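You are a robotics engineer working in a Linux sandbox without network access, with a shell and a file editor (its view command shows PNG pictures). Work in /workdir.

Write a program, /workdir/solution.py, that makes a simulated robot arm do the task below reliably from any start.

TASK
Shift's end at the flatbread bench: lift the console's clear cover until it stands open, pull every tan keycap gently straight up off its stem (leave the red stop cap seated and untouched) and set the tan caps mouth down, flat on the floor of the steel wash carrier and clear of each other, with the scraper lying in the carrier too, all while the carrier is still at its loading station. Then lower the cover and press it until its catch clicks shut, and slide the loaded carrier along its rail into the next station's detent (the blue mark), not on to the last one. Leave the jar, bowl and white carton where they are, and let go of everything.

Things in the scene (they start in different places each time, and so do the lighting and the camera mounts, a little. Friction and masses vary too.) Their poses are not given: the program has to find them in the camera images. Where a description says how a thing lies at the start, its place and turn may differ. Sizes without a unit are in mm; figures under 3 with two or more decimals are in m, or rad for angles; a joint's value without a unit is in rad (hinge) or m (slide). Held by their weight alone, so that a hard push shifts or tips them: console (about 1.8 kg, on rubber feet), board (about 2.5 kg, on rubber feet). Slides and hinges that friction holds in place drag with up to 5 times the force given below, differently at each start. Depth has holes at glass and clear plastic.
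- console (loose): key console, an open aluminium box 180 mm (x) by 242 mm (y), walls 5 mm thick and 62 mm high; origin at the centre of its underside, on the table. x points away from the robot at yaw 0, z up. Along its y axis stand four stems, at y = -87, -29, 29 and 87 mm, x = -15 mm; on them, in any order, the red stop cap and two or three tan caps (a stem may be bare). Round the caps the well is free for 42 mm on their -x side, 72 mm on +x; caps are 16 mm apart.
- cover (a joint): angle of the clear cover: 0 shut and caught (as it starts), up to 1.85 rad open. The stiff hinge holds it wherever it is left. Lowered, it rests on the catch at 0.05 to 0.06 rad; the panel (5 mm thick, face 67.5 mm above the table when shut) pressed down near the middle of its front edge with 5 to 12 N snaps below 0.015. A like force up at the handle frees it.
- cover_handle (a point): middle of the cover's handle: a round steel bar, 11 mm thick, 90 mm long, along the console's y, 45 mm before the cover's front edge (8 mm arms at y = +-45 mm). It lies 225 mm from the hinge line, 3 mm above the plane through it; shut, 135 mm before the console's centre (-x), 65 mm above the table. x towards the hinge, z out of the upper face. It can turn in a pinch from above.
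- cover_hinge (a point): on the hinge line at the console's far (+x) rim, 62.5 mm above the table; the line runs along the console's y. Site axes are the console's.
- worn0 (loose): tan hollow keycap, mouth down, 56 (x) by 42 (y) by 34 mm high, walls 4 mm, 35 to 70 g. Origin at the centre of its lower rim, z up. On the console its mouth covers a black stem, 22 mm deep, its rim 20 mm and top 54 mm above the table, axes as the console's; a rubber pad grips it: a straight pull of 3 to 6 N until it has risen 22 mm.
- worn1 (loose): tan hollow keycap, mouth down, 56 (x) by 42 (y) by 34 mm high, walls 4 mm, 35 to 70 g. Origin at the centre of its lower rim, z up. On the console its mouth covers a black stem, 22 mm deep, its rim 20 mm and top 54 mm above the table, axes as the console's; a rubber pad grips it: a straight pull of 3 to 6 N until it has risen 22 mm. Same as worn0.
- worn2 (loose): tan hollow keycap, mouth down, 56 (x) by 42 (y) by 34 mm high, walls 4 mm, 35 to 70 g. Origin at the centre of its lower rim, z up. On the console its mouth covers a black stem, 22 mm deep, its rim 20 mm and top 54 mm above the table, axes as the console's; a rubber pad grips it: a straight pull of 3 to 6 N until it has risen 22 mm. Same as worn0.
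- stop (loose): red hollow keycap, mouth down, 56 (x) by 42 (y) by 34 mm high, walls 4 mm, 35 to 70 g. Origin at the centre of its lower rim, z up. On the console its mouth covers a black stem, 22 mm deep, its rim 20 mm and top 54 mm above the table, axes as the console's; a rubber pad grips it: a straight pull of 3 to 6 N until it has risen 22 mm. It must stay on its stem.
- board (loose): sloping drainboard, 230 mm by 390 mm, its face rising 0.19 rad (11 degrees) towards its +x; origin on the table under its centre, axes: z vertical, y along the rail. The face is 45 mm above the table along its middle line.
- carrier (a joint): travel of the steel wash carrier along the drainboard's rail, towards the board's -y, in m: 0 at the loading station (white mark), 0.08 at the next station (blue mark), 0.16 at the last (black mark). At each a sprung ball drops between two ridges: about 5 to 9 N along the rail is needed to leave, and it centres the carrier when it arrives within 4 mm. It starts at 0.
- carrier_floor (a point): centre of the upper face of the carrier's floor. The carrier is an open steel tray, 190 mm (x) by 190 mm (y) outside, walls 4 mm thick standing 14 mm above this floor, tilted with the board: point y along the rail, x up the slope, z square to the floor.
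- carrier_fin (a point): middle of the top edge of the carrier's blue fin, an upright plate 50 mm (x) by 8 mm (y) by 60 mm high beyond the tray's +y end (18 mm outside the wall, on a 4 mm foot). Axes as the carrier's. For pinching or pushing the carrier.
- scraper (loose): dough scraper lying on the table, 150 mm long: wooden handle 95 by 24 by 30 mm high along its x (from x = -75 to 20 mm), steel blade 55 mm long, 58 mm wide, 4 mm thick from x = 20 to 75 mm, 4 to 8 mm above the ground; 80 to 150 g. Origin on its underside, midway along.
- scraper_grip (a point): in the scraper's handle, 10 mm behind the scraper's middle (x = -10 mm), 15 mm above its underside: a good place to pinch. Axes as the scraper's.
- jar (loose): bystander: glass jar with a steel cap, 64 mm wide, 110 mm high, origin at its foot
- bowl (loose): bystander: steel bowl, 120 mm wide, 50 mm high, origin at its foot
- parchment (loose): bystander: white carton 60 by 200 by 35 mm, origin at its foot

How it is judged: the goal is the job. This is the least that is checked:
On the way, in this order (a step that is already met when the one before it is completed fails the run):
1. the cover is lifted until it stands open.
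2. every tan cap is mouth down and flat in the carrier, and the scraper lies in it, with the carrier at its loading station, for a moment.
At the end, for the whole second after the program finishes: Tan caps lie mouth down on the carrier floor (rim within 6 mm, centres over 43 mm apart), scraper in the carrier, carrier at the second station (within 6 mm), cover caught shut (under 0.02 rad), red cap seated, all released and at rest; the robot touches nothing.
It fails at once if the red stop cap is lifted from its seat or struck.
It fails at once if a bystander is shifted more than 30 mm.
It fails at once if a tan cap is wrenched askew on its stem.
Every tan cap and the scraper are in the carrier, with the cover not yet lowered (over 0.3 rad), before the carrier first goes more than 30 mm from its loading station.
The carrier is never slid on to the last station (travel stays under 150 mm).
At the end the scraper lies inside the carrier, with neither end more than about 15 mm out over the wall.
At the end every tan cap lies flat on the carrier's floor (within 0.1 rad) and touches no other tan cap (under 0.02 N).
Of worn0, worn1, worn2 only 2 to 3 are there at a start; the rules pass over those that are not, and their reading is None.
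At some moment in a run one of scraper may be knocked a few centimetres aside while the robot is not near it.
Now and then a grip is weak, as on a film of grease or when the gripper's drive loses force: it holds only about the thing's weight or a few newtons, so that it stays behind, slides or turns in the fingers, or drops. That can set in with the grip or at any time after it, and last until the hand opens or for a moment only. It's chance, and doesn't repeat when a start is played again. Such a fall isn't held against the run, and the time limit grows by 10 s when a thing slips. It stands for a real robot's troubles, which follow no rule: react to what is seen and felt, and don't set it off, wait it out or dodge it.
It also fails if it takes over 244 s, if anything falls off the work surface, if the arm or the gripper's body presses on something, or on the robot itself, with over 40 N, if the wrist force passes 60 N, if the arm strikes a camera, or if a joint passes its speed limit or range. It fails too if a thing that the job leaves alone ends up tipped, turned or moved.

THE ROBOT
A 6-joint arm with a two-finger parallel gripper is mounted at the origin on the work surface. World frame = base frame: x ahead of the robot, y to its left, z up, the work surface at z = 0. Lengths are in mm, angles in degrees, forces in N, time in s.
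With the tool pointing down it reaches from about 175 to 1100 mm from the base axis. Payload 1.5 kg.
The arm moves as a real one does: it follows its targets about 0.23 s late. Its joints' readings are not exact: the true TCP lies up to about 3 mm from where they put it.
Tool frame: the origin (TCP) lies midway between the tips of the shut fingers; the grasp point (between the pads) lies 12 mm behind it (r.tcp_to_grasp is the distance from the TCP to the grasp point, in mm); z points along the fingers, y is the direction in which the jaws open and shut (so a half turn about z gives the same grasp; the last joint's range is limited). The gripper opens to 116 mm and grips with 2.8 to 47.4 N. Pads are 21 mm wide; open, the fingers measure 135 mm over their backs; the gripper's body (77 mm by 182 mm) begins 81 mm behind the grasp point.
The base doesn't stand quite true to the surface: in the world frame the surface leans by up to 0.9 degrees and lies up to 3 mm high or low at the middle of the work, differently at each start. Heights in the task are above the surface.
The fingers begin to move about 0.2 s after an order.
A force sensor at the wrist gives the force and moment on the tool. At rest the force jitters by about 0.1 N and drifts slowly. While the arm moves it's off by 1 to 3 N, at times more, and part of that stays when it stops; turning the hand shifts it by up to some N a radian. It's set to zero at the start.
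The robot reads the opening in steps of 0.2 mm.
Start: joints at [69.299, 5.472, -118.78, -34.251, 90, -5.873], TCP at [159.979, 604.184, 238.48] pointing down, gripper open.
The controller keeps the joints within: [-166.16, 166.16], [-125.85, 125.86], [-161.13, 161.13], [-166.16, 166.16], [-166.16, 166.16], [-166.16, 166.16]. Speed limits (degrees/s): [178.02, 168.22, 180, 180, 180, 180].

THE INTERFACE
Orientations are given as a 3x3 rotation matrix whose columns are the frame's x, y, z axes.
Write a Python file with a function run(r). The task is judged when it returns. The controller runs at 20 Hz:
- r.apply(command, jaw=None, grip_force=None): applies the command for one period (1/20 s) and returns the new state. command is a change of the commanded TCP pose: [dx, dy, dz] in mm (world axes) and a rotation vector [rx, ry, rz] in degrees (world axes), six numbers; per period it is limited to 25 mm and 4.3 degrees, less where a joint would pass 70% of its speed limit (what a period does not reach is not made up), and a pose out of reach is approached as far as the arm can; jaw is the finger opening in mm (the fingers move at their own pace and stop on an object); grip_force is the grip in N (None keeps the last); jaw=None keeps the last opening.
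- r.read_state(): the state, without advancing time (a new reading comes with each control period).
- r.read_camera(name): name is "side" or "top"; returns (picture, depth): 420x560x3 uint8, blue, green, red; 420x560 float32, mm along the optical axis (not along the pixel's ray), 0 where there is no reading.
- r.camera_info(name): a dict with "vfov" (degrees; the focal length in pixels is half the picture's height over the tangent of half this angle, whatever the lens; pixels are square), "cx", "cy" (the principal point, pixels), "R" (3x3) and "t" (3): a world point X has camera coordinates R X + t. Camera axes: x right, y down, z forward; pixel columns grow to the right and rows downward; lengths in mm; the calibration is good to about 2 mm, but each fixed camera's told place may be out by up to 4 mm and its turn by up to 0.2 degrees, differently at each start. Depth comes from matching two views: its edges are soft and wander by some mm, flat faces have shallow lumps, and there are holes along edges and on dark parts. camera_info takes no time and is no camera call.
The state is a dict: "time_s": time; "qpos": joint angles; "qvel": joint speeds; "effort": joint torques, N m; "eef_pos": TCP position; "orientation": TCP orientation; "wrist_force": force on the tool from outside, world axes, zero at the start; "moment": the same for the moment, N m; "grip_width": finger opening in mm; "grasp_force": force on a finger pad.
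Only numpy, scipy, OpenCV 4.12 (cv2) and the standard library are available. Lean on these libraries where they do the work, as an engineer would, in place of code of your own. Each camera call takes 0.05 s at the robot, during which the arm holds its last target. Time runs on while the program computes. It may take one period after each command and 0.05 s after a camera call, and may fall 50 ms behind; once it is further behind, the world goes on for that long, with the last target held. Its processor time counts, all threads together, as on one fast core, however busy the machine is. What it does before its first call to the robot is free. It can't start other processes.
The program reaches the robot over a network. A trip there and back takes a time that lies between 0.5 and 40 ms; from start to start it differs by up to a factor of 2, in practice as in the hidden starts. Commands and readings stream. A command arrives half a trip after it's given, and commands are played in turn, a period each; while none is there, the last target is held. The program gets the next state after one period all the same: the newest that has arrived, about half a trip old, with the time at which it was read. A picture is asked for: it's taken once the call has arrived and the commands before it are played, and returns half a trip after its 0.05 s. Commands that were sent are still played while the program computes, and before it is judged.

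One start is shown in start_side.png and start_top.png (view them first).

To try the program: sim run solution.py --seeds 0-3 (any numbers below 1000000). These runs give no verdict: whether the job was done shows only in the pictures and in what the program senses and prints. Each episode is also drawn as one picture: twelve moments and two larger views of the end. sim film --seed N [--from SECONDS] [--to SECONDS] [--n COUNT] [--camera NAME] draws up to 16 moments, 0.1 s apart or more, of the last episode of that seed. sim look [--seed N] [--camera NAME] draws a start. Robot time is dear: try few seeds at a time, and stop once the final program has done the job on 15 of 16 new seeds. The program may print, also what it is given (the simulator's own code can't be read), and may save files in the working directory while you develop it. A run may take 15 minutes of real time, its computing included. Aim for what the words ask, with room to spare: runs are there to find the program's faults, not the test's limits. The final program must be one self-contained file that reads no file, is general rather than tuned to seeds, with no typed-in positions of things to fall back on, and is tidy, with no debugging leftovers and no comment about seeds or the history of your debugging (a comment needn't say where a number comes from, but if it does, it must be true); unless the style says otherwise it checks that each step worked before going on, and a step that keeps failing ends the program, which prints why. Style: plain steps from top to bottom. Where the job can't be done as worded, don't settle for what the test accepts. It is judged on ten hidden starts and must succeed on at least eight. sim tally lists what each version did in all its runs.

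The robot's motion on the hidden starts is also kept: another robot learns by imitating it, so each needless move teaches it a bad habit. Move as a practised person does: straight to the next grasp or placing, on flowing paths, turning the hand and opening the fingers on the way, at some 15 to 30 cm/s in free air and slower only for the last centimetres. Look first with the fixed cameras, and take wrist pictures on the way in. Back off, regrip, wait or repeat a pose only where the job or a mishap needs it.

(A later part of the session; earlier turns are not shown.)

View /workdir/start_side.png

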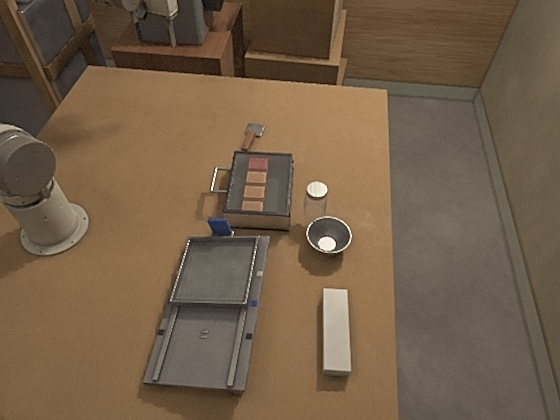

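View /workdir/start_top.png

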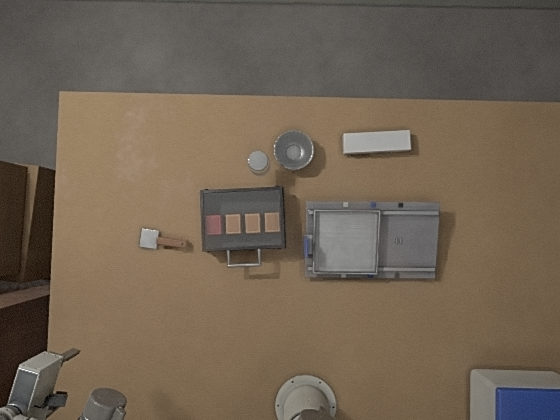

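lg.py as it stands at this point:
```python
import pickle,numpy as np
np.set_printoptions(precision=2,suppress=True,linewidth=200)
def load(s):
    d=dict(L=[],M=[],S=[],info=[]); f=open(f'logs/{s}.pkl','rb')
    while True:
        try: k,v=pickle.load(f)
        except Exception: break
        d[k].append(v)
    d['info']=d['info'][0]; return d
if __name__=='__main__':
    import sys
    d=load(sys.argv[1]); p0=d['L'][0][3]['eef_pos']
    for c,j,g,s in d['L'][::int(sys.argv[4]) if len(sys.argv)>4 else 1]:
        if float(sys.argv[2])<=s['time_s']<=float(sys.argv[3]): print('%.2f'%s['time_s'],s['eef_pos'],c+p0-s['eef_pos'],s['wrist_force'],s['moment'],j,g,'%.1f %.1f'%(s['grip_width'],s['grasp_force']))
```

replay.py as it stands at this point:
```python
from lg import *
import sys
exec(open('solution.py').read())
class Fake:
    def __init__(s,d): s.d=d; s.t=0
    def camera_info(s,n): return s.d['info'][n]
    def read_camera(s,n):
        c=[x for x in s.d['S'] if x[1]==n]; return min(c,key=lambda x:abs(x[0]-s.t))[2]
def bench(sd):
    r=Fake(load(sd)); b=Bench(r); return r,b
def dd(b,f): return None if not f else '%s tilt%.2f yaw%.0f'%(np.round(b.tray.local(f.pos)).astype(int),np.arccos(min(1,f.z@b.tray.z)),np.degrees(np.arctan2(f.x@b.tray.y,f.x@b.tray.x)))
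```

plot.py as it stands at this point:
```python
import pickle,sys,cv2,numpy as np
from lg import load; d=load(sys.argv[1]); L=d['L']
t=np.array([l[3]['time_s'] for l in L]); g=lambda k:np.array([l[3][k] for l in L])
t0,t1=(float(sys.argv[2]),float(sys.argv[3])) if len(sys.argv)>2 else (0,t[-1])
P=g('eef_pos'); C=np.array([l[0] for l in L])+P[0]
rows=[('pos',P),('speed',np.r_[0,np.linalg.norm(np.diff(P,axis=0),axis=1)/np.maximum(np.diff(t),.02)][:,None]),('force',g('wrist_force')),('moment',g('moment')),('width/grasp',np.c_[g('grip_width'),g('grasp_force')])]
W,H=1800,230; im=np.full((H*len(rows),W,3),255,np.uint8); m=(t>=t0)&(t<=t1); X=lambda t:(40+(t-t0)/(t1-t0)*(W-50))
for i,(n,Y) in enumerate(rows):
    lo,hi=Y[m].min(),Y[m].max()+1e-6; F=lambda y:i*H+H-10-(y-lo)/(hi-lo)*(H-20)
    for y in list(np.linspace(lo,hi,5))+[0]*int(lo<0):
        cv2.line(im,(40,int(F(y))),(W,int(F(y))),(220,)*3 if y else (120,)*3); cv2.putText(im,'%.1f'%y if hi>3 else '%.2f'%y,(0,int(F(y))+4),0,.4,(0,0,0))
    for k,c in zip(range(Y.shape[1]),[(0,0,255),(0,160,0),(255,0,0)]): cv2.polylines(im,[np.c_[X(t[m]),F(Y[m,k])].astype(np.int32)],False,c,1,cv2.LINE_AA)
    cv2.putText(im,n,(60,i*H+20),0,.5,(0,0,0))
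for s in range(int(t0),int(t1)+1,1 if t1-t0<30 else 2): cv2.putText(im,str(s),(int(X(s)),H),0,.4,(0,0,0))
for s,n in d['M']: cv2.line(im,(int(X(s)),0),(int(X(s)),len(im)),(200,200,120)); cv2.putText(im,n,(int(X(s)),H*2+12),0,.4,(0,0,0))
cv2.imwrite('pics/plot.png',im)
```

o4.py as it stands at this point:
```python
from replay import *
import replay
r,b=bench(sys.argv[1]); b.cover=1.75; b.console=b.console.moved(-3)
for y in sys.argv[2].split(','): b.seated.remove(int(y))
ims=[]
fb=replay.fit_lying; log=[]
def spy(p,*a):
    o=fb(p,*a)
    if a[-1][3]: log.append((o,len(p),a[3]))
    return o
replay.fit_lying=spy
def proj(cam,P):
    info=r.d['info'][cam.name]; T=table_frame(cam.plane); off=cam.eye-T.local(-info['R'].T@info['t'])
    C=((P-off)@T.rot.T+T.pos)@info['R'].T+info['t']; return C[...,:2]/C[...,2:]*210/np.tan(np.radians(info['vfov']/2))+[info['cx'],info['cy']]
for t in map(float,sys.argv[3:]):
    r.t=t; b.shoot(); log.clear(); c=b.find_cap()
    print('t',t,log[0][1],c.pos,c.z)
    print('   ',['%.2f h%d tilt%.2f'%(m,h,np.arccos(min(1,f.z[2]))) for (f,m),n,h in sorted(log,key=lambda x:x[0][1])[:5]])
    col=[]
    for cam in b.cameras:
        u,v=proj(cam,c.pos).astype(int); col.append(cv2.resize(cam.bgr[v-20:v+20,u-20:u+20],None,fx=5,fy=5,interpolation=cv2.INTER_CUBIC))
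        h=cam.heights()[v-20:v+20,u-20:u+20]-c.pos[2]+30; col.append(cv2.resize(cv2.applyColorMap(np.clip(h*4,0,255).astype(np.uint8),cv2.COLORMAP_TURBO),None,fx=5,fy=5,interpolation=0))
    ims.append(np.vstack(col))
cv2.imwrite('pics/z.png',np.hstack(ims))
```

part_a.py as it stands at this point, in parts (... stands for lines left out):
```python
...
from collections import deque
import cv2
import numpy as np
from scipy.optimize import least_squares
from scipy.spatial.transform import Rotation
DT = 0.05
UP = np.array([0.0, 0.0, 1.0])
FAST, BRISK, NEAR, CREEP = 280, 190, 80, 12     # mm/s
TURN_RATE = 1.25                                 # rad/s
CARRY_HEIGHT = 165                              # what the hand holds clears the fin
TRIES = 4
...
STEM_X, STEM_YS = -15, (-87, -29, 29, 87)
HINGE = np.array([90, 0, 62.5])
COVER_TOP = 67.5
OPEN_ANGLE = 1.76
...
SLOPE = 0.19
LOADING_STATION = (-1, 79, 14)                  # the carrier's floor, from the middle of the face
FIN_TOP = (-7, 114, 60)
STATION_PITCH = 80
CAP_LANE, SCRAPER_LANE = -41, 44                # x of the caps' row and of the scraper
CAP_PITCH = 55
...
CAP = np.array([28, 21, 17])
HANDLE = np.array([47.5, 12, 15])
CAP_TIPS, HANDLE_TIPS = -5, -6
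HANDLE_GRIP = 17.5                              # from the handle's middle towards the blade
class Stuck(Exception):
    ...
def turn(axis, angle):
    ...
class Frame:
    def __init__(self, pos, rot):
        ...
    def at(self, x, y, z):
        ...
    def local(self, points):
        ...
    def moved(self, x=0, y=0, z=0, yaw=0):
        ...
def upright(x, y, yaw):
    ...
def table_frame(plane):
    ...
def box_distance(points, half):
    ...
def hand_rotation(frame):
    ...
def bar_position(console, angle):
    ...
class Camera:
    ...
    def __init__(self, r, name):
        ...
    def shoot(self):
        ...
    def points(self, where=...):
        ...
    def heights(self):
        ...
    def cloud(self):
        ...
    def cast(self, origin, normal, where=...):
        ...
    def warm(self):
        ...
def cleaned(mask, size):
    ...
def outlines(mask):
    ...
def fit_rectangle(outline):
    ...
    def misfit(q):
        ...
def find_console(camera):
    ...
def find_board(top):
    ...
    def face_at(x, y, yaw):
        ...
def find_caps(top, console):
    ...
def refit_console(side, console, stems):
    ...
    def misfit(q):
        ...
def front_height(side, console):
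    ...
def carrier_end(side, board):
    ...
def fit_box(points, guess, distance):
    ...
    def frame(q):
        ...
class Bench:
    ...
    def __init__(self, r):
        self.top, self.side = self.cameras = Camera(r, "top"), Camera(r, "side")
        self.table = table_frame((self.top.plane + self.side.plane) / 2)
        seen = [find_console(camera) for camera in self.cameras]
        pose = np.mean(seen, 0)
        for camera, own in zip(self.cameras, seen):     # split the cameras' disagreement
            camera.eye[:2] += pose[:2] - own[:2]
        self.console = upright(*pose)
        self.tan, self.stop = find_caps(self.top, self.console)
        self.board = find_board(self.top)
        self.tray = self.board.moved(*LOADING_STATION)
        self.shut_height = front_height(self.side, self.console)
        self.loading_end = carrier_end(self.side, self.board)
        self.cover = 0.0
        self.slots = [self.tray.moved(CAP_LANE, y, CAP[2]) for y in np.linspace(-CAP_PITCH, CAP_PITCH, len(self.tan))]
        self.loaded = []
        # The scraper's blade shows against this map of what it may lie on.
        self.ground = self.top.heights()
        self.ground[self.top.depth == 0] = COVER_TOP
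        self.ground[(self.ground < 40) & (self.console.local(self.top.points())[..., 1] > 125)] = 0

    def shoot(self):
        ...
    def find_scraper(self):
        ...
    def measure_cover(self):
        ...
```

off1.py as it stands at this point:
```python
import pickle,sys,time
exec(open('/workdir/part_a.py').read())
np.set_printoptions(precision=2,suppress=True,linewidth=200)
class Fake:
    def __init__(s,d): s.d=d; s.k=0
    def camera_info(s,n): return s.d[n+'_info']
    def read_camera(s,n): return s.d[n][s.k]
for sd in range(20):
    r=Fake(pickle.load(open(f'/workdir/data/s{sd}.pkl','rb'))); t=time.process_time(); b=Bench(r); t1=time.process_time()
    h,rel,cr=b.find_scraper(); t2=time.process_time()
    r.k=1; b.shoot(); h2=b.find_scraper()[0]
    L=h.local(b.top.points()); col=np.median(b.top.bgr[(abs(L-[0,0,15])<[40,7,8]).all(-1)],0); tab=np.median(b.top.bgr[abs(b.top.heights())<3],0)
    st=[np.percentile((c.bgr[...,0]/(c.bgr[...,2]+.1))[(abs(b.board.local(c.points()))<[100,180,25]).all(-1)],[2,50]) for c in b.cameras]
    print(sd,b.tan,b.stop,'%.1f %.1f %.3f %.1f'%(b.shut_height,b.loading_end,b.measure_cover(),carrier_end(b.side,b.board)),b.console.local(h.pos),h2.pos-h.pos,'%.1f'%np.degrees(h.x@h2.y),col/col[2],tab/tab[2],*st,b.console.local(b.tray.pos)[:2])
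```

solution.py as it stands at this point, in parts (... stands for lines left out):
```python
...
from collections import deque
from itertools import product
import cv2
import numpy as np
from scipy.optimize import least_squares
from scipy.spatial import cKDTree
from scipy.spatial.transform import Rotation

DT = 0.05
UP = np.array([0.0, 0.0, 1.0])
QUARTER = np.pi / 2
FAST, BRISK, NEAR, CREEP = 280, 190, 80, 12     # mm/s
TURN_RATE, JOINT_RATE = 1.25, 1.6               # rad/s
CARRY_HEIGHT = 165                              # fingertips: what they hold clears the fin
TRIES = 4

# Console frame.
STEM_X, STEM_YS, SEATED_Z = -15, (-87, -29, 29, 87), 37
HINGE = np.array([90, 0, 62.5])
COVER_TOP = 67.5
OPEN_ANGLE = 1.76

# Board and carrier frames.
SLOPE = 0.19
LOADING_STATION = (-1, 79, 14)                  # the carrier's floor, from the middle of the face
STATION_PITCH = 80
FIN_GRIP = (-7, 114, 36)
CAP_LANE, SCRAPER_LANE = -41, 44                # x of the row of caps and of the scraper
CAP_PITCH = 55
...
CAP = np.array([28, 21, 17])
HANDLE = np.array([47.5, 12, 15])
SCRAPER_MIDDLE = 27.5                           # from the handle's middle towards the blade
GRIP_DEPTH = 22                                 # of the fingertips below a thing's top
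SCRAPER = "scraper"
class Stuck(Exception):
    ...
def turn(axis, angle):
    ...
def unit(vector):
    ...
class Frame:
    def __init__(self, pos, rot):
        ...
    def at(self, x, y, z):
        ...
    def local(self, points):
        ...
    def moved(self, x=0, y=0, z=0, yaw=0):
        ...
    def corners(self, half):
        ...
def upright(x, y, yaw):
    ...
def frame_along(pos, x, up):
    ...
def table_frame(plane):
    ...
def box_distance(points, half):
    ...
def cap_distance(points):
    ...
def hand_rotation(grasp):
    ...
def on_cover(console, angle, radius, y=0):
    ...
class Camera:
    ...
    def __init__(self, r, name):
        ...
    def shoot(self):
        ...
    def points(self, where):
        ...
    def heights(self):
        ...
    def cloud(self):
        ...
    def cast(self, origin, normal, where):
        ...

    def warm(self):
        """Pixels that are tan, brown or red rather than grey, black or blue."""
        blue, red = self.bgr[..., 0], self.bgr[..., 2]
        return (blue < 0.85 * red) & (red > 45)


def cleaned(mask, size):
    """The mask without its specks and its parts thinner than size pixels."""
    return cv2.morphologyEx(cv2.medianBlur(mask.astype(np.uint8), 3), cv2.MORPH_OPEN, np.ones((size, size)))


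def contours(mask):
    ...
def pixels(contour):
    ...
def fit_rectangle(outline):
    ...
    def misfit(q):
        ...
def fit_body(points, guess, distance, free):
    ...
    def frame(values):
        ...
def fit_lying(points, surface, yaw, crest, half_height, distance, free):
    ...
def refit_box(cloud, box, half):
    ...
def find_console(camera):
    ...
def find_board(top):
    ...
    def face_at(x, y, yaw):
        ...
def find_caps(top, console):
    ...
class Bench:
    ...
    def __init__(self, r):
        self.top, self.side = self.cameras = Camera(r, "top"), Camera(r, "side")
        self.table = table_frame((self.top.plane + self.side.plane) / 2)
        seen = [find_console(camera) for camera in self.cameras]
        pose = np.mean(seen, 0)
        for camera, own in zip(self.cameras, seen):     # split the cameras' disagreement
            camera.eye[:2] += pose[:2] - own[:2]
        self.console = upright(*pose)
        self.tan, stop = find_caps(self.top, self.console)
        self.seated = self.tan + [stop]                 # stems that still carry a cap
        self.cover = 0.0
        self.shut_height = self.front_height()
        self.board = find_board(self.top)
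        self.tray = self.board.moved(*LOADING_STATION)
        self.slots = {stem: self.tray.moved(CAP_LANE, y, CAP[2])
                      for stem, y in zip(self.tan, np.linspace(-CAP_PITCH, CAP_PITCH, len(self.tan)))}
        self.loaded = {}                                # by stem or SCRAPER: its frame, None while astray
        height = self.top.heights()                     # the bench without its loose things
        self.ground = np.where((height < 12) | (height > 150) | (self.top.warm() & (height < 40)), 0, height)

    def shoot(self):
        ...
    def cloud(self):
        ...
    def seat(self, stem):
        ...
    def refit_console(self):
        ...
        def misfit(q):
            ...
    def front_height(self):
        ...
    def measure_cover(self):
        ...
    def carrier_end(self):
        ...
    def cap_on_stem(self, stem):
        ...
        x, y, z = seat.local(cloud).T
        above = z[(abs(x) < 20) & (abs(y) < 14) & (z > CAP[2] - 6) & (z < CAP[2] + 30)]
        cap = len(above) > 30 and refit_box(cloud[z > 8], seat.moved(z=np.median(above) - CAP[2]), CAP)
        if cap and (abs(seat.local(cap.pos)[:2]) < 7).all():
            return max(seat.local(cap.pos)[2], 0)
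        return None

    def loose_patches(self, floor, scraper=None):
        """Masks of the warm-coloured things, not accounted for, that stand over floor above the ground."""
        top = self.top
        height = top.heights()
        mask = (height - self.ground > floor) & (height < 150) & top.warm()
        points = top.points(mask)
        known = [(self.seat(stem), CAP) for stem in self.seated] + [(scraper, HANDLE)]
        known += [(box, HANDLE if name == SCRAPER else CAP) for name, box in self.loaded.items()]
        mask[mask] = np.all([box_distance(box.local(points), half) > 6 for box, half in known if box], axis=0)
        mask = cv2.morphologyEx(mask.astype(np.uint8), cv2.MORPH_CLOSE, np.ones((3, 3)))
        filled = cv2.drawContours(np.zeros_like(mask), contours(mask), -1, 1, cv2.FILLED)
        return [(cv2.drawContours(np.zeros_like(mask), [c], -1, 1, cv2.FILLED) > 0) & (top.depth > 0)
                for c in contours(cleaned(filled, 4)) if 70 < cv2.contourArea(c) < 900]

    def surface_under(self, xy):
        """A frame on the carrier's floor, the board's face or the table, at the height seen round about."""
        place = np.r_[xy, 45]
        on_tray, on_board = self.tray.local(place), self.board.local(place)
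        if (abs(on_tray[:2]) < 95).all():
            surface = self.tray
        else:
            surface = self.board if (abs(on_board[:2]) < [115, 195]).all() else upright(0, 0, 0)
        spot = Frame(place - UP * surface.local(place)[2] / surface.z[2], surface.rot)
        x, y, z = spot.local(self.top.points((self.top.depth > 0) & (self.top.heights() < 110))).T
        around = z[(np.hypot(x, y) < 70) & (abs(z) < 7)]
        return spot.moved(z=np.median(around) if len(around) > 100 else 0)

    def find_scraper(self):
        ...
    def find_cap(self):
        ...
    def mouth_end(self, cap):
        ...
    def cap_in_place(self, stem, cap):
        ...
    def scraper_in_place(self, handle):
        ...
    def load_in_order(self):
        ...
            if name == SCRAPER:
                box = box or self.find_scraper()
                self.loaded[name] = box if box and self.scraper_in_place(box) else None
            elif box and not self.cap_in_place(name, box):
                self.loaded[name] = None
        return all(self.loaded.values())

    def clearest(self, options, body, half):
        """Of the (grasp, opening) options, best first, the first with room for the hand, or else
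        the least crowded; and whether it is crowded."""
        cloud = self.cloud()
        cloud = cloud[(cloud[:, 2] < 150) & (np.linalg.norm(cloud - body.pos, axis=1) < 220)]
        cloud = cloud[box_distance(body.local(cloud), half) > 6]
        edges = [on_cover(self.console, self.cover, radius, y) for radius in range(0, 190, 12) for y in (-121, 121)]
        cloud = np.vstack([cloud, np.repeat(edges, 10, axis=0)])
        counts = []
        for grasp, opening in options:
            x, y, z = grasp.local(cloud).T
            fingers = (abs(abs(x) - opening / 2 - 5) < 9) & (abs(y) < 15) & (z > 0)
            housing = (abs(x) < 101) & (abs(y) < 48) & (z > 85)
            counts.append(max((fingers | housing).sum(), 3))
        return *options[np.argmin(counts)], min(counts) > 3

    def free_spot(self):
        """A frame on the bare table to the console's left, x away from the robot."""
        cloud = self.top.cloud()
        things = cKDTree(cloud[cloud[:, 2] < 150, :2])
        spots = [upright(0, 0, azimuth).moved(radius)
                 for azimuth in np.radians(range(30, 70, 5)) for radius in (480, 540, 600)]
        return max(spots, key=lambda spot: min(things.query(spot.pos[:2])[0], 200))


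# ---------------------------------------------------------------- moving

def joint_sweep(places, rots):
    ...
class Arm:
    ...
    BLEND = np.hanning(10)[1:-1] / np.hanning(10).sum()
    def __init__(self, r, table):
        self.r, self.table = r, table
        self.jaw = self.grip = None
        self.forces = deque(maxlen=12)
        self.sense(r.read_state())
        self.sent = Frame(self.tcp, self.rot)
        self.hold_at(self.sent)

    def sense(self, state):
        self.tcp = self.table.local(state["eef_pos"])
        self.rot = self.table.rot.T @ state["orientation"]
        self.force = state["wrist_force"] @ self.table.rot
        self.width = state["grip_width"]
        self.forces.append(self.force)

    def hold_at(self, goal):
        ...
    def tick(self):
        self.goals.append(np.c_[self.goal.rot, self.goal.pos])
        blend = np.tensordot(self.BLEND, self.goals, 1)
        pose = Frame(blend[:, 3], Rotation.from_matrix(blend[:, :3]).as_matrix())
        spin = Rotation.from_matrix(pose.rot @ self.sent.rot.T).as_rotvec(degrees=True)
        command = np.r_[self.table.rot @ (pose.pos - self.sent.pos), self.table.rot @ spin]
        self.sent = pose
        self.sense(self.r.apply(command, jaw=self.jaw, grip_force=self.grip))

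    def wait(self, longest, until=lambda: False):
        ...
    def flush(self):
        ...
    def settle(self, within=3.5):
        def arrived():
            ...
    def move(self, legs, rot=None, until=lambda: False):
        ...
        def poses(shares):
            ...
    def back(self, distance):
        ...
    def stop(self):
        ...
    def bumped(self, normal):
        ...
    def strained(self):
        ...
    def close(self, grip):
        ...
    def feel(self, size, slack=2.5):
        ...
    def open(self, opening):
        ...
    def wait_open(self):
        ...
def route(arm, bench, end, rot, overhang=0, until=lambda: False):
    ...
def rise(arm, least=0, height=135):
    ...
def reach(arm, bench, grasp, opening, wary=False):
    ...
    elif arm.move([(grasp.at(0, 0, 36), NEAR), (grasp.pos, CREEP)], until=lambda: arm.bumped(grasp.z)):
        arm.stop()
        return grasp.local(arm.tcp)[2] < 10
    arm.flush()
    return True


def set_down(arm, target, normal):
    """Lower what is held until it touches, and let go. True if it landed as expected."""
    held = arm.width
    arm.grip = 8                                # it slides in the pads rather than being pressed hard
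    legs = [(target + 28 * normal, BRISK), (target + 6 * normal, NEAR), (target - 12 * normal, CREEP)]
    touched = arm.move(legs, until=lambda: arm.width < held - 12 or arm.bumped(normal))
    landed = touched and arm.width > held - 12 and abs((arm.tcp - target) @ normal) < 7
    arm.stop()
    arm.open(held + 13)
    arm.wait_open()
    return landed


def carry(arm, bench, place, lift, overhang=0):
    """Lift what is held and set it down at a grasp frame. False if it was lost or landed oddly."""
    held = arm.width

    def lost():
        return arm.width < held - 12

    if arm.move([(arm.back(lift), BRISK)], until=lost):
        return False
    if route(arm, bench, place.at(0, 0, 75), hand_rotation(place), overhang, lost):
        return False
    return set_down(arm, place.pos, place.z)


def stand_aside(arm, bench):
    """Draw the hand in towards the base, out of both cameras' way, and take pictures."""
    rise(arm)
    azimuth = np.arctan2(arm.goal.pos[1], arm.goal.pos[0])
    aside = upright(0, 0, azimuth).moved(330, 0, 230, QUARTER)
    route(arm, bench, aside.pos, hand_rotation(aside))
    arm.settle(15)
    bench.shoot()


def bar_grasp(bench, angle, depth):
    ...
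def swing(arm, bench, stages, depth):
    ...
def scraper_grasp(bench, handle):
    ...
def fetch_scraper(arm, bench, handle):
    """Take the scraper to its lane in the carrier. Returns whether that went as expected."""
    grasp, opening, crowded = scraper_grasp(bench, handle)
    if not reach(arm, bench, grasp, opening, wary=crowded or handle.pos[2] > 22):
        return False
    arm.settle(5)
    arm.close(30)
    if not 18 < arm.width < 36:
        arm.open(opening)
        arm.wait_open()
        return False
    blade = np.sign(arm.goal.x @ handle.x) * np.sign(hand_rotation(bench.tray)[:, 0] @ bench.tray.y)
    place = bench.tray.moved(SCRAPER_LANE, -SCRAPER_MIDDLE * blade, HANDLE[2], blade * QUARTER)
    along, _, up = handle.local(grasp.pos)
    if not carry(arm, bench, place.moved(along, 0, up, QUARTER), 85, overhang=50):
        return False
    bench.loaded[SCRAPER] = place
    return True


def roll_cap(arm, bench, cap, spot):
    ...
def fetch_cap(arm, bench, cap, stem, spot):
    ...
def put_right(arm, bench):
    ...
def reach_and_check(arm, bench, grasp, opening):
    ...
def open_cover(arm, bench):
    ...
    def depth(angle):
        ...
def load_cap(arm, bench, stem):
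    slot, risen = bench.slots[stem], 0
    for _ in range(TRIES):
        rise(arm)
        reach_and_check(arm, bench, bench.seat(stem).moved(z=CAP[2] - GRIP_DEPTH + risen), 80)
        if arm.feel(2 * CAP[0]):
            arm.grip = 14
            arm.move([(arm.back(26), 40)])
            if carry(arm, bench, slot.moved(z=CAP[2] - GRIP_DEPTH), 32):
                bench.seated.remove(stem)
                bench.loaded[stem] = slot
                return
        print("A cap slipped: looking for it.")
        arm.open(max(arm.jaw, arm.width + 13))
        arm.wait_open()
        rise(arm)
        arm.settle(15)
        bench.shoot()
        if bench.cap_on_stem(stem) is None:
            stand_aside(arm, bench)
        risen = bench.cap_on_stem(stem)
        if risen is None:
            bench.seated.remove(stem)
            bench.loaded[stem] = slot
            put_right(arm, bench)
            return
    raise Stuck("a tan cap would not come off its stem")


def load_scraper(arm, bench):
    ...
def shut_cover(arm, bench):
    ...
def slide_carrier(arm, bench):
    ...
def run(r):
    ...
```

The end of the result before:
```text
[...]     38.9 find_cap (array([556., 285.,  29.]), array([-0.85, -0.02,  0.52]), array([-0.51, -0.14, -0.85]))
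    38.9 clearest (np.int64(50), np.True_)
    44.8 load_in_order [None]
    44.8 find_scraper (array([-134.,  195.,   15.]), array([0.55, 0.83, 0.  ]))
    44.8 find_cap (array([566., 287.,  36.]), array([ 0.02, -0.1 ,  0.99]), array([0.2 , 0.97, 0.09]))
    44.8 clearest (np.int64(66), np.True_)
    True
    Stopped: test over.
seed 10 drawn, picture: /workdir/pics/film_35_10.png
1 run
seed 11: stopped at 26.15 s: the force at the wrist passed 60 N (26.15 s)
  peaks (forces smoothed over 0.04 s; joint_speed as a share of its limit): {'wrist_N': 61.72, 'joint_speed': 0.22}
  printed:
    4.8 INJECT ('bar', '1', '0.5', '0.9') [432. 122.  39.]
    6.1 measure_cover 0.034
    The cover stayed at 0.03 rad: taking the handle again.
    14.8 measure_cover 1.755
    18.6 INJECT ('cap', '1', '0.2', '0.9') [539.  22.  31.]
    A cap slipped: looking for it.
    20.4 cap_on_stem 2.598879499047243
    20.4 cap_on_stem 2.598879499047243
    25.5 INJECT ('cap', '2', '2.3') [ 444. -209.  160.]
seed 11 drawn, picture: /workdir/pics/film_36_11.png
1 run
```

```bash
cd /workdir; python3 lg.py 11 25.4 26.3; sim film --seed 10 --from 30 --to 45 --n 16 --camera side
```

View /workdir/pics/part_6_10.png

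```text
25.43 [ 447.34 -200.77  163.58] [-22.69 -35.32 -40.14] [-0.51 -0.79 -0.4 ] [-0.02  0.14 -0.01] 0 8 56.1 8.0
25.48 [ 443.85 -209.41  159.97] [-18.76 -28.79 -44.68] [-1.13 -1.04 -0.72] [-0.02  0.15 -0.01] 0 8 56.1 8.0
25.52 [ 440.84 -217.01  155.33] [-14.53 -22.07 -48.76] [-1.49 -1.09  1.06] [-0.02  0.17 -0.  ] 60.079 8 56.1 8.0
25.57 [ 438.4  -223.45  149.71] [-10.51 -15.86 -51.71] [-0.41 -0.25  0.47] [-0.02  0.17 -0.01] 60.079 8 56.1 8.0
25.62 [ 436.89 -228.71  143.4 ] [ -7.47 -10.64 -53.14] [ 0.06 -0.01 -0.39] [-0.03  0.18 -0.01] 60.079 8 56.1 8.0
25.68 [ 436.13 -232.67  136.26] [ -5.42  -6.71 -52.58] [-0.84  0.23 -0.5 ] [-0.03  0.18 -0.  ] 60.079 8 56.1 8.0
25.73 [ 436.09 -235.43  128.58] [ -4.32  -3.97 -50.32] [0.06 0.62 0.29] [-0.01  0.17 -0.01] 60.079 8 56.7 0.0
25.77 [ 436.57 -237.26  120.66] [ -3.91  -2.16 -46.9 ] [-0.13  0.2   0.62] [-0.01  0.15 -0.  ] 60.079 8 58.9 0.0
25.82 [ 437.14 -238.2   112.68] [ -3.73  -1.23 -42.72] [-0.51  0.14  0.56] [-0.01  0.14 -0.01] 60.079 8 59.7 0.0
25.88 [ 437.59 -238.54  105.05] [ -3.56  -0.92 -38.28] [-0.19  0.17  0.26] [0.01 0.14 0.  ] 60.079 8 59.9 0.0
25.93 [ 437.87 -238.6    98.04] [ -3.33  -0.86 -33.79] [-0.13  0.06 -0.4 ] [ 0.    0.15 -0.  ] 0 8 60.1 0.0
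25.98 [ 437.94 -238.63   91.85] [ -3.05  -0.84 -29.41] [-1.07 -0.56  0.07] [ 0.01  0.15 -0.  ] 0 8 60.1 0.0
26.02 [ 437.93 -238.55   86.45] [ -2.81  -0.93 -25.19] [-0.09 -0.03 -0.93] [0.   0.14 0.01] 0 8 60.1 0.0
26.07 [ 437.88 -238.51   81.91] [ -2.61  -0.97 -21.43] [-0.05  0.82 -0.24] [ 0.    0.15 -0.  ] 0 8 60.1 0.0
26.12 [ 439.9  -241.37   81.61] [ -4.51   1.89 -21.76] [-26.8    6.92  65.53] [ 1.32  5.41 -0.04] 0 8 59.7 35.0
picture: /workdir/pics/part_6_10.png
```

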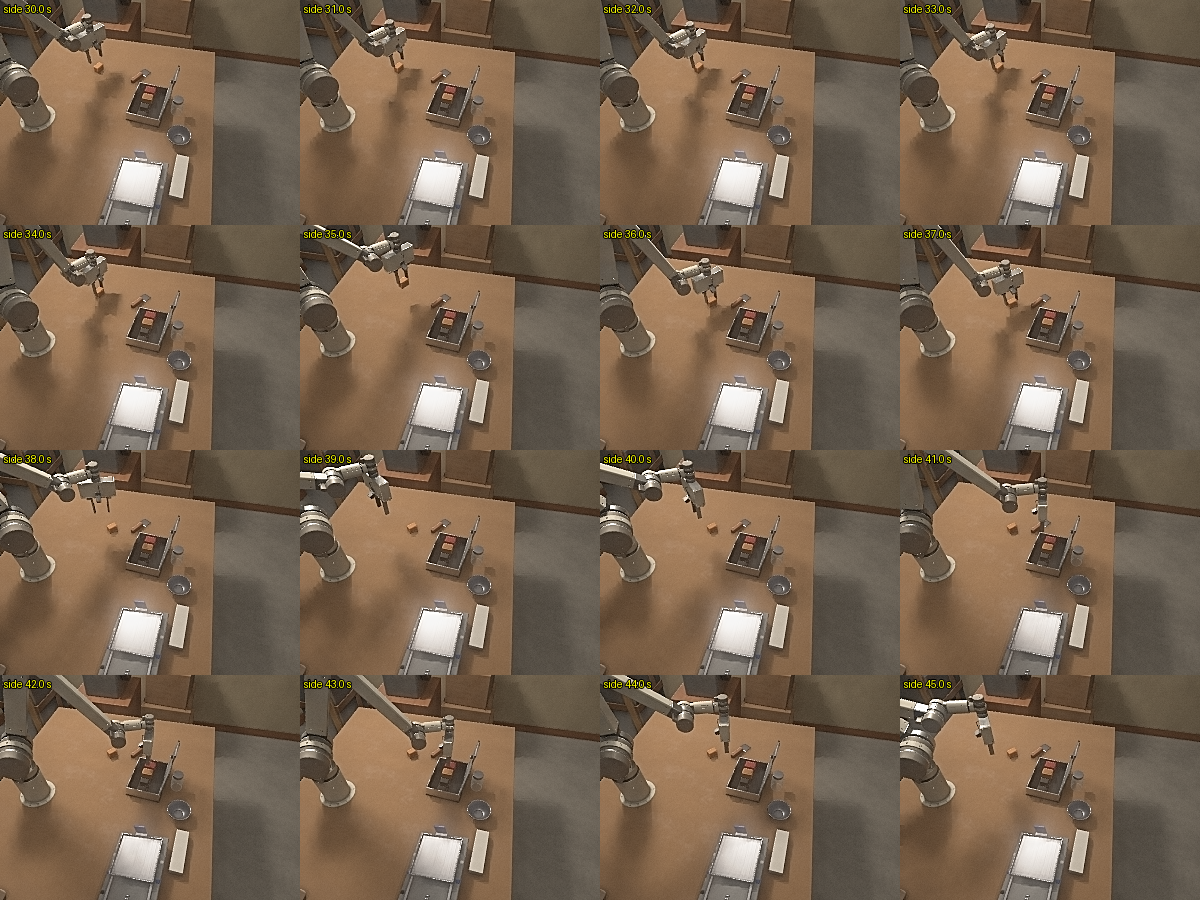

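```bash
cd /workdir; cat > o5.py <<'E'
from replay import *
r,b=bench(10); b.cover=1.75; print(b.tan,b.seated); r.t=8.3; b.shoot(); b.refit_console(); b.seated.remove(-29); ims=[]
for t in (28,38.9,44.8):
    r.t=t; b.shoot(); P=b.loose_patches(10); im=b.top.bgr.copy()
    for p in P: im[p]=im[p]//2+np.uint8([0,120,0]); print(t,p.sum(),b.console.local(b.top.points(p)).mean(0))
    c=b.console; b.refit_console(); print(c.local(b.console.pos),c.y@b.console.x); b.console=c
    ims.append(cv2.resize(im[170:370,110:310],None,fx=3,fy=3))
cv2.imwrite('pics/z.png',np.hstack(ims))
E
python3 o5.py; python3 plot.py 10 26 46
```

View /workdir/pics/z.png

```text
[-29, 29] [-29, 29, 87]
28 357 [-396.81  209.21   34.59]
28 286 [-132.52  195.68   23.86]
28 144 [-495.75 -244.33   42.58]
28 137 [-66.78  33.85   9.93]
[-0.26 -0.17  0.  ] 6.1057742861185845e-18
38.9 785 [-34.76  70.48  27.52]
38.9 302 [-278.1   141.81   33.43]
38.9 274 [-133.98  194.94   23.94]
38.9 107 [-496.53 -245.77   30.47]
[-0.13  0.01  0.  ] 6.1057742861185845e-18
44.8 646 [-25.78  74.55  31.78]
44.8 298 [-276.84  140.51   33.36]
44.8 265 [-135.11  195.8    23.64]
44.8 125 [-495.4  -240.82   34.03]
[ 0.95 -0.81  0.  ] 6.1057742861185845e-18
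```

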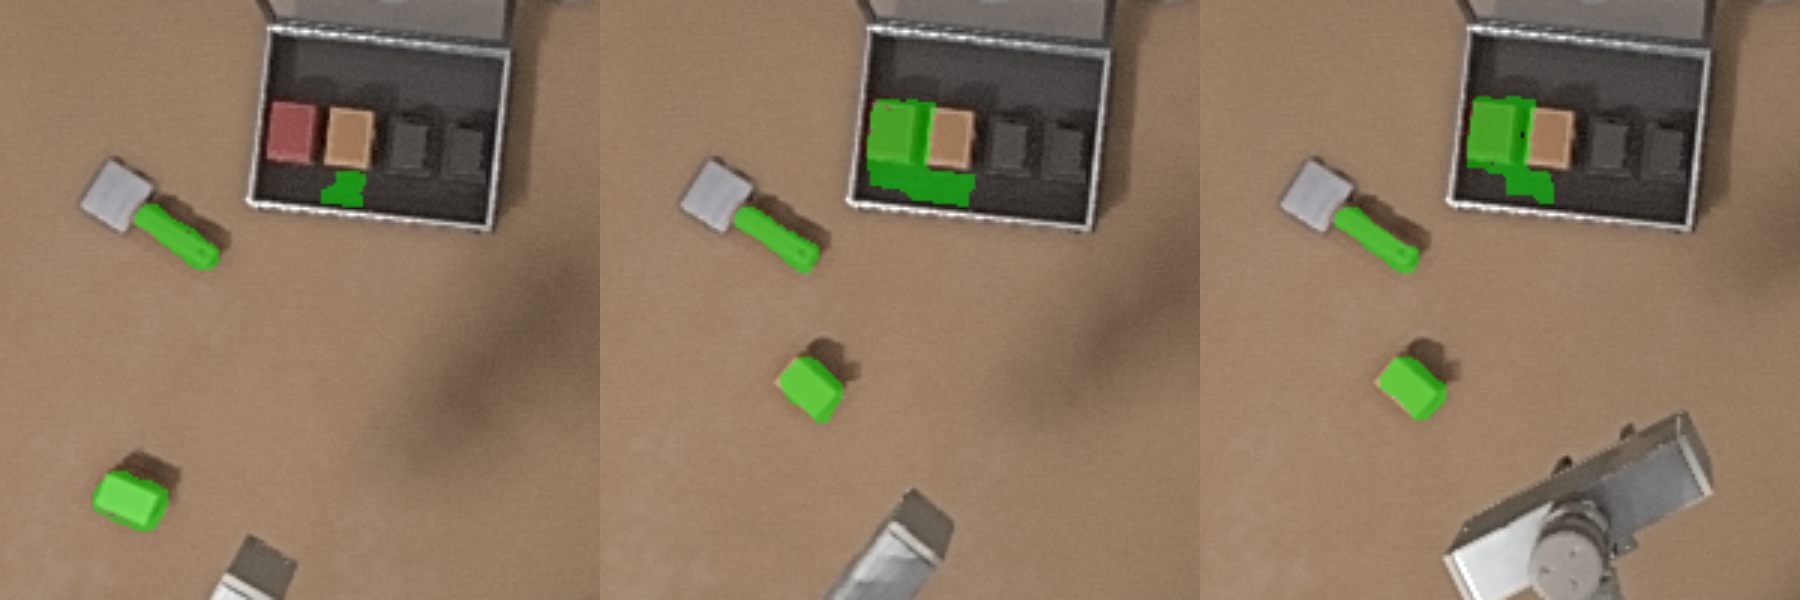

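```bash
cd /workdir; python3 - <<'E'
s=open('solution.py').read()
def rep(a,b):
    global s
    assert s.count(a)==1,(s.count(a),a); s=s.replace(a,b)
def between(a,b,new):
    global s
    i=s.index(a); j=s.index(b,i); s=s[:i]+new+s[j:]
between("    def warm","def cleaned",'''    def brown(self):
        """Pixels that are tan or brown rather than red, grey, black or blue."""
        blue, green, red = cv2.split(cv2.blur(self.bgr, (2, 2)).astype(np.float32))
        return (red - blue > np.maximum(0.17 * red, 17)) & (green - blue > 0.2 * (red - blue))


''')
rep('''        self.ground = np.where((height < 12) | (height > 150) | (self.top.warm() & (height < 40)), 0, height)
''','''        self.ground = np.where((height < 12) | (self.top.brown() & (height < 40)), 0, height)
        self.ground[height > 150] = WELL_FLOOR          # mostly the hole under the clear cover
''')
rep("COVER_TOP = 67.5","COVER_TOP, WELL_FLOOR = 67.5, 10")
rep("self.tan, stop = find_caps","self.tan, self.stop = find_caps"); rep("self.tan + [stop]                 #","self.tan + [self.stop]            #")
between("    def loose_patches","    def surface_under",'''    def loose_patches(self, floor, scraper=None):
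        """Masks of the tan or brown things, not accounted for, that stand over floor above the ground."""
        top = self.top
        height = top.heights()
        known = [(self.seat(stem), CAP) for stem in self.seated] + [(scraper, HANDLE)]
        known += [(box, HANDLE if name == SCRAPER else CAP) for name, box in self.loaded.items()]
        mask = (height - self.ground > floor) & (height < 150) & top.brown()
        points = top.points(mask)
        mask[mask] = np.all([box_distance(box.local(points), half) > 6 for box, half in known if box]
                            + [np.hypot(points[:, 0], points[:, 1]) > 250], axis=0)
        mask = cv2.morphologyEx(mask.astype(np.uint8), cv2.MORPH_CLOSE, np.ones((3, 3)))
        filled = cv2.drawContours(np.zeros_like(mask), contours(mask), -1, 1, cv2.FILLED)
        patches = [(cv2.drawContours(np.zeros_like(mask), [c], -1, 1, cv2.FILLED) > 0) & (top.depth > 0)
                   for c in contours(cleaned(filled, 4)) if 70 < cv2.contourArea(c) < 900]
        return [patch for patch in patches if mask[patch].mean() > 0.4]

''')
between("    def clearest","    def free_spot",'''    def clearest(self, options, body, half):
        """Of the (grasp, opening) options, best first, the first with room for the hand, or else
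        the least crowded; and whether it is crowded. The red cap and the cover are never risked."""
        cloud = self.cloud()
        cloud = cloud[(cloud[:, 2] < 150) & (np.linalg.norm(cloud - body.pos, axis=1) < 220)]
        cloud = cloud[box_distance(body.local(cloud), half) > 6]
        banned = [on_cover(self.console, self.cover, *spot) for spot in product(range(0, 190, 15), (-121, 0, 121))]
        banned += [self.seat(self.stop).at(x, y, CAP[2]) for x, y in product(range(-28, 29, 8), range(-21, 22, 7))]

        def in_the_way(points, grasp, opening):
            x, y, z = grasp.local(np.array(points)).T
            fingers = (abs(abs(x) - opening / 2 - 5) < 9) & (abs(y) < 15) & (z > 0)
            housing = (abs(x) < 101) & (abs(y) < 48) & (z > 85)
            return (fingers | housing).sum()

        options = [option for option in options if not in_the_way(banned, *option)]
        if not options:
            raise Stuck("a loose thing lies too close to the red cap or the cover to be picked up")
        counts = [max(in_the_way(cloud, *option), 3) for option in options]
        return *options[np.argmin(counts)], min(counts) > 3

''')
rep('''        self.width = state["grip_width"]
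''','''        self.width = state["grip_width"]
        self.empty_for = self.empty_for + 1 if state["grasp_force"] < 0.05 else 0      # ticks
''')
rep("        self.forces = deque(maxlen=12)\n","        self.forces, self.empty_for = deque(maxlen=12), 0\n")
rep('''        pose = Frame(blend[:, 3], Rotation.from_matrix(blend[:, :3]).as_matrix())
''','''        shift = blend[:, 3] - self.sent.pos
        shift *= LONGEST_STEP / max(np.linalg.norm(shift), LONGEST_STEP)
        pose = Frame(self.sent.pos + shift, Rotation.from_matrix(blend[:, :3]).as_matrix())
''')
rep("self.table.rot @ (pose.pos - self.sent.pos)","self.table.rot @ shift")
rep("CARRY_HEIGHT = 165 ","LONGEST_STEP = 22                               # per command\nCARRY_HEIGHT = 165 ")
between("def set_down","def stand_aside",'''def set_down(arm, target, normal):
    """Lower what is held until it touches, and let go. True if it landed as expected."""
    held = arm.width

    def event():
        return arm.empty_for or arm.bumped(normal)

    touched = arm.move([(target + 32 * normal, BRISK), (target + 6 * normal, NEAR)], until=event)
    arm.grip = 8                                # it slides in the pads rather than being pressed hard
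    touched = touched or arm.move([(target - 12 * normal, CREEP)], until=event)
    height = (arm.tcp - target) @ normal
    if arm.empty_for and height > 10:           # it has dropped: do not follow it down
        arm.hold_at(Frame(arm.tcp + 30 * normal, arm.sent.rot))
    else:
        arm.stop()
    arm.open(held + 13)
    arm.wait_open()
    return touched and abs(height) < 7


def carry(arm, bench, place, lift, overhang=0):
    """Lift what is held and set it down at a grasp frame. False if it was lost or landed oddly."""
    def lost():
        return arm.empty_for > 2 or arm.width < 12

    if arm.move([(arm.back(lift), BRISK)], until=lost):
        return False
    if route(arm, bench, place.at(0, 0, 75), hand_rotation(place), overhang, lost):
        return False
    return set_down(arm, place.pos, place.z)


''')
rep('''    arm.settle(15)
    bench.shoot()


def bar''','''    arm.settle(6)
    bench.shoot()


def bar''')
rep("arm.close(30)","arm.close(18)")
rep('''        if bench.cap_on_stem(stem) is None:
            stand_aside(arm, bench)
        risen = bench.cap_on_stem(stem)
''','''        risen = bench.cap_on_stem(stem)
        if risen is None:
            stand_aside(arm, bench)
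            risen = bench.cap_on_stem(stem)
''')
open('solution.py','w').write(s)
E
python3 o5.py; python3 o4.py roll9 -87 19.6 29.1 39 50.1 59.5 72.2 | grep ^t; python3 o4.py 8 -29 17.4 30.1 | grep ^t
cat > off1.py <<'E'
import pickle,sys,time
exec(open('/workdir/solution.py').read())
np.set_printoptions(precision=2,suppress=True,linewidth=200)
class Fake:
    def __init__(s,d): s.d=d; s.k=0
    def camera_info(s,n): return s.d[n+'_info']
    def read_camera(s,n): return s.d[n][s.k]
for sd in range(20):
    r=Fake(pickle.load(open(f'/workdir/data/s{sd}.pkl','rb'))); b=Bench(r); b.cover=1.76; o=[]
    for r.k in range(3):
        b.shoot(); t=time.process_time(); h=b.find_scraper(); g=scraper_grasp(b,h); t=time.process_time()-t
        o.append('%s %4.0f %s'%(b.console.local(h.pos)[:2].round(),np.degrees(np.arctan2(h.x[1],h.x[0])),(int(round(h.local(g[0].pos)[0])),g[1],bool(g[2]))))
    print(sd,*o,[int(p.sum()) for p in b.loose_patches(10)],'%.3f'%t)
E
python3 off1.py
```

```text
[-29, 29] [-29, 29, 87]
28 357 [-396.81  209.21   34.59]
28 270 [-133.69  193.36   24.03]
[-0.26 -0.17  0.  ] 6.1057742861185845e-18
38.9 302 [-278.1   141.81   33.43]
38.9 266 [-134.51  193.64   23.93]
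[-0.13  0.01  0.  ] 6.1057742861185845e-18
44.8 298 [-276.84  140.51   33.36]
44.8 258 [-135.59  194.63   23.64]
[ 0.95 -0.81  0.  ] 6.1057742861185845e-18
t 19.6 600 [203.97 436.39  16.65] [0. 0. 1.]
t 29.1 588 [192.8  441.39  20.83] [ 0.87 -0.49  0.  ]
t 39.0 582 [181.48 450.29  16.44] [ 0. -0. -1.]
t 50.1 576 [342.64 338.85  17.38] [ 0. -0. -1.]
t 59.5 445 [334.35 349.71  20.2 ] [-0.63  0.78 -0.  ]
t 72.2 783 [ 533.04 -269.68   71.94] [-0.18  0.98 -0.02]
t 17.4 808 [459.53 -86.86  29.6 ] [-0.1   0.34  0.93]
t 30.1 541 [345.55 490.44  16.93] [0. 0. 1.]
0 [-55. 217.]  172 (18, 54, False) [-59. 215.]  175 (18, 54, True) [-56. 216.]  172 (17, 54, True) [328] 0.082
1 [ 53. 190.] -166 (18, 54, True) [ 51. 190.] -165 (17, 54, True) [ 52. 191.] -166 (18, 54, True) [303] 0.081
2 [-140.  262.] -101 (18, 54, False) [-139.  265.] -100 (17, 54, False) [-140.  265.] -101 (17, 54, False) [308] 0.080
3 [ -5. 292.] -102 (17, 54, False) [ -5. 292.] -101 (18, 54, False) [ -6. 292.] -103 (18, 54, False) [325] 0.080
4 [-95. 265.]  165 (-30, 54, False) [-95. 265.]  166 (18, 54, False) [-95. 264.]  166 (-5, 54, False) [306, 152] 0.080
5 [-13. 180.]  150 (17, 54, False) [-12. 179.]  149 (-5, 54, True) [-13. 180.]  151 (18, 54, True) [308, 106] 0.091
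6 [-103.  211.]  169 (17, 54, False) [-105.  211.]  168 (17, 54, False) [-103.  213.]  170 (18, 54, False) [319, 118] 0.078
7 [-54. 239.] -152 (17, 54, False) [-54. 239.] -156 (-30, 54, False) [-55. 238.] -156 (18, 54, False) [321] 0.081
8 [-67. 211.]   70 (17, 54, False) [-66. 211.]   70 (17, 54, False) [-66. 211.]   71 (18, 54, False) [294, 238, 175] 0.081
9 [-42. 414.] -146 (17, 54, False) [-42. 412.] -142 (-5, 54, False) [-42. 413.] -142 (18, 54, False) [297] 0.081
10 [-136.  191.]   57 (18, 54, False) [-135.  191.]   58 (17, 54, False) [-136.  192.]   58 (18, 54, False) [256] 0.081
11 [-203.  330.]  -92 (17, 54, False) [-203.  330.]  -93 (17, 54, False) [-203.  330.]  -93 (18, 54, False) [311, 230] 0.081
12 [-28. 222.]  150 (18, 54, False) [-27. 221.]  149 (-5, 54, False) [-27. 222.]  149 (17, 54, False) [322, 142] 0.093
13 [-155.  192.]   65 (17, 54, False) [-156.  192.]   64 (18, 54, False) [-155.  192.]   65 (17, 54, False) [254] 0.099
14 [  7. 220.]  174 (-30, 54, False) [  7. 218.]  171 (17, 54, False) [  6. 220.]  171 (17, 54, True) [312] 0.095
15 [-153.  404.] -151 (18, 54, False) [-153.  405.] -152 (17, 54, False) [-153.  404.] -151 (18, 54, False) [307, 234] 0.080
16 [-113.  310.]   -1 (17, 54, False) [-111.  311.]   -2 (17, 54, False) [-111.  311.]   -1 (17, 54, False) [301, 202, 96] 0.080
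17 [-167.  319.]  180 (17, 54, False) [-169.  319.] -177 (17, 54, False) [-170.  320.] -177 (18, 54, False) [311] 0.081
18 [-78. 337.]  -32 (17, 54, False) [-78. 337.]  -35 (18, 54, False) [-78. 337.]  -35 (17, 54, False) [280] 0.081
19 [-71. 169.]  171 (-5, 34, True) [-73. 168.]  168 (18, 54, True) [-72. 168.]  170 (18, 34, True) [301] 0.081
```

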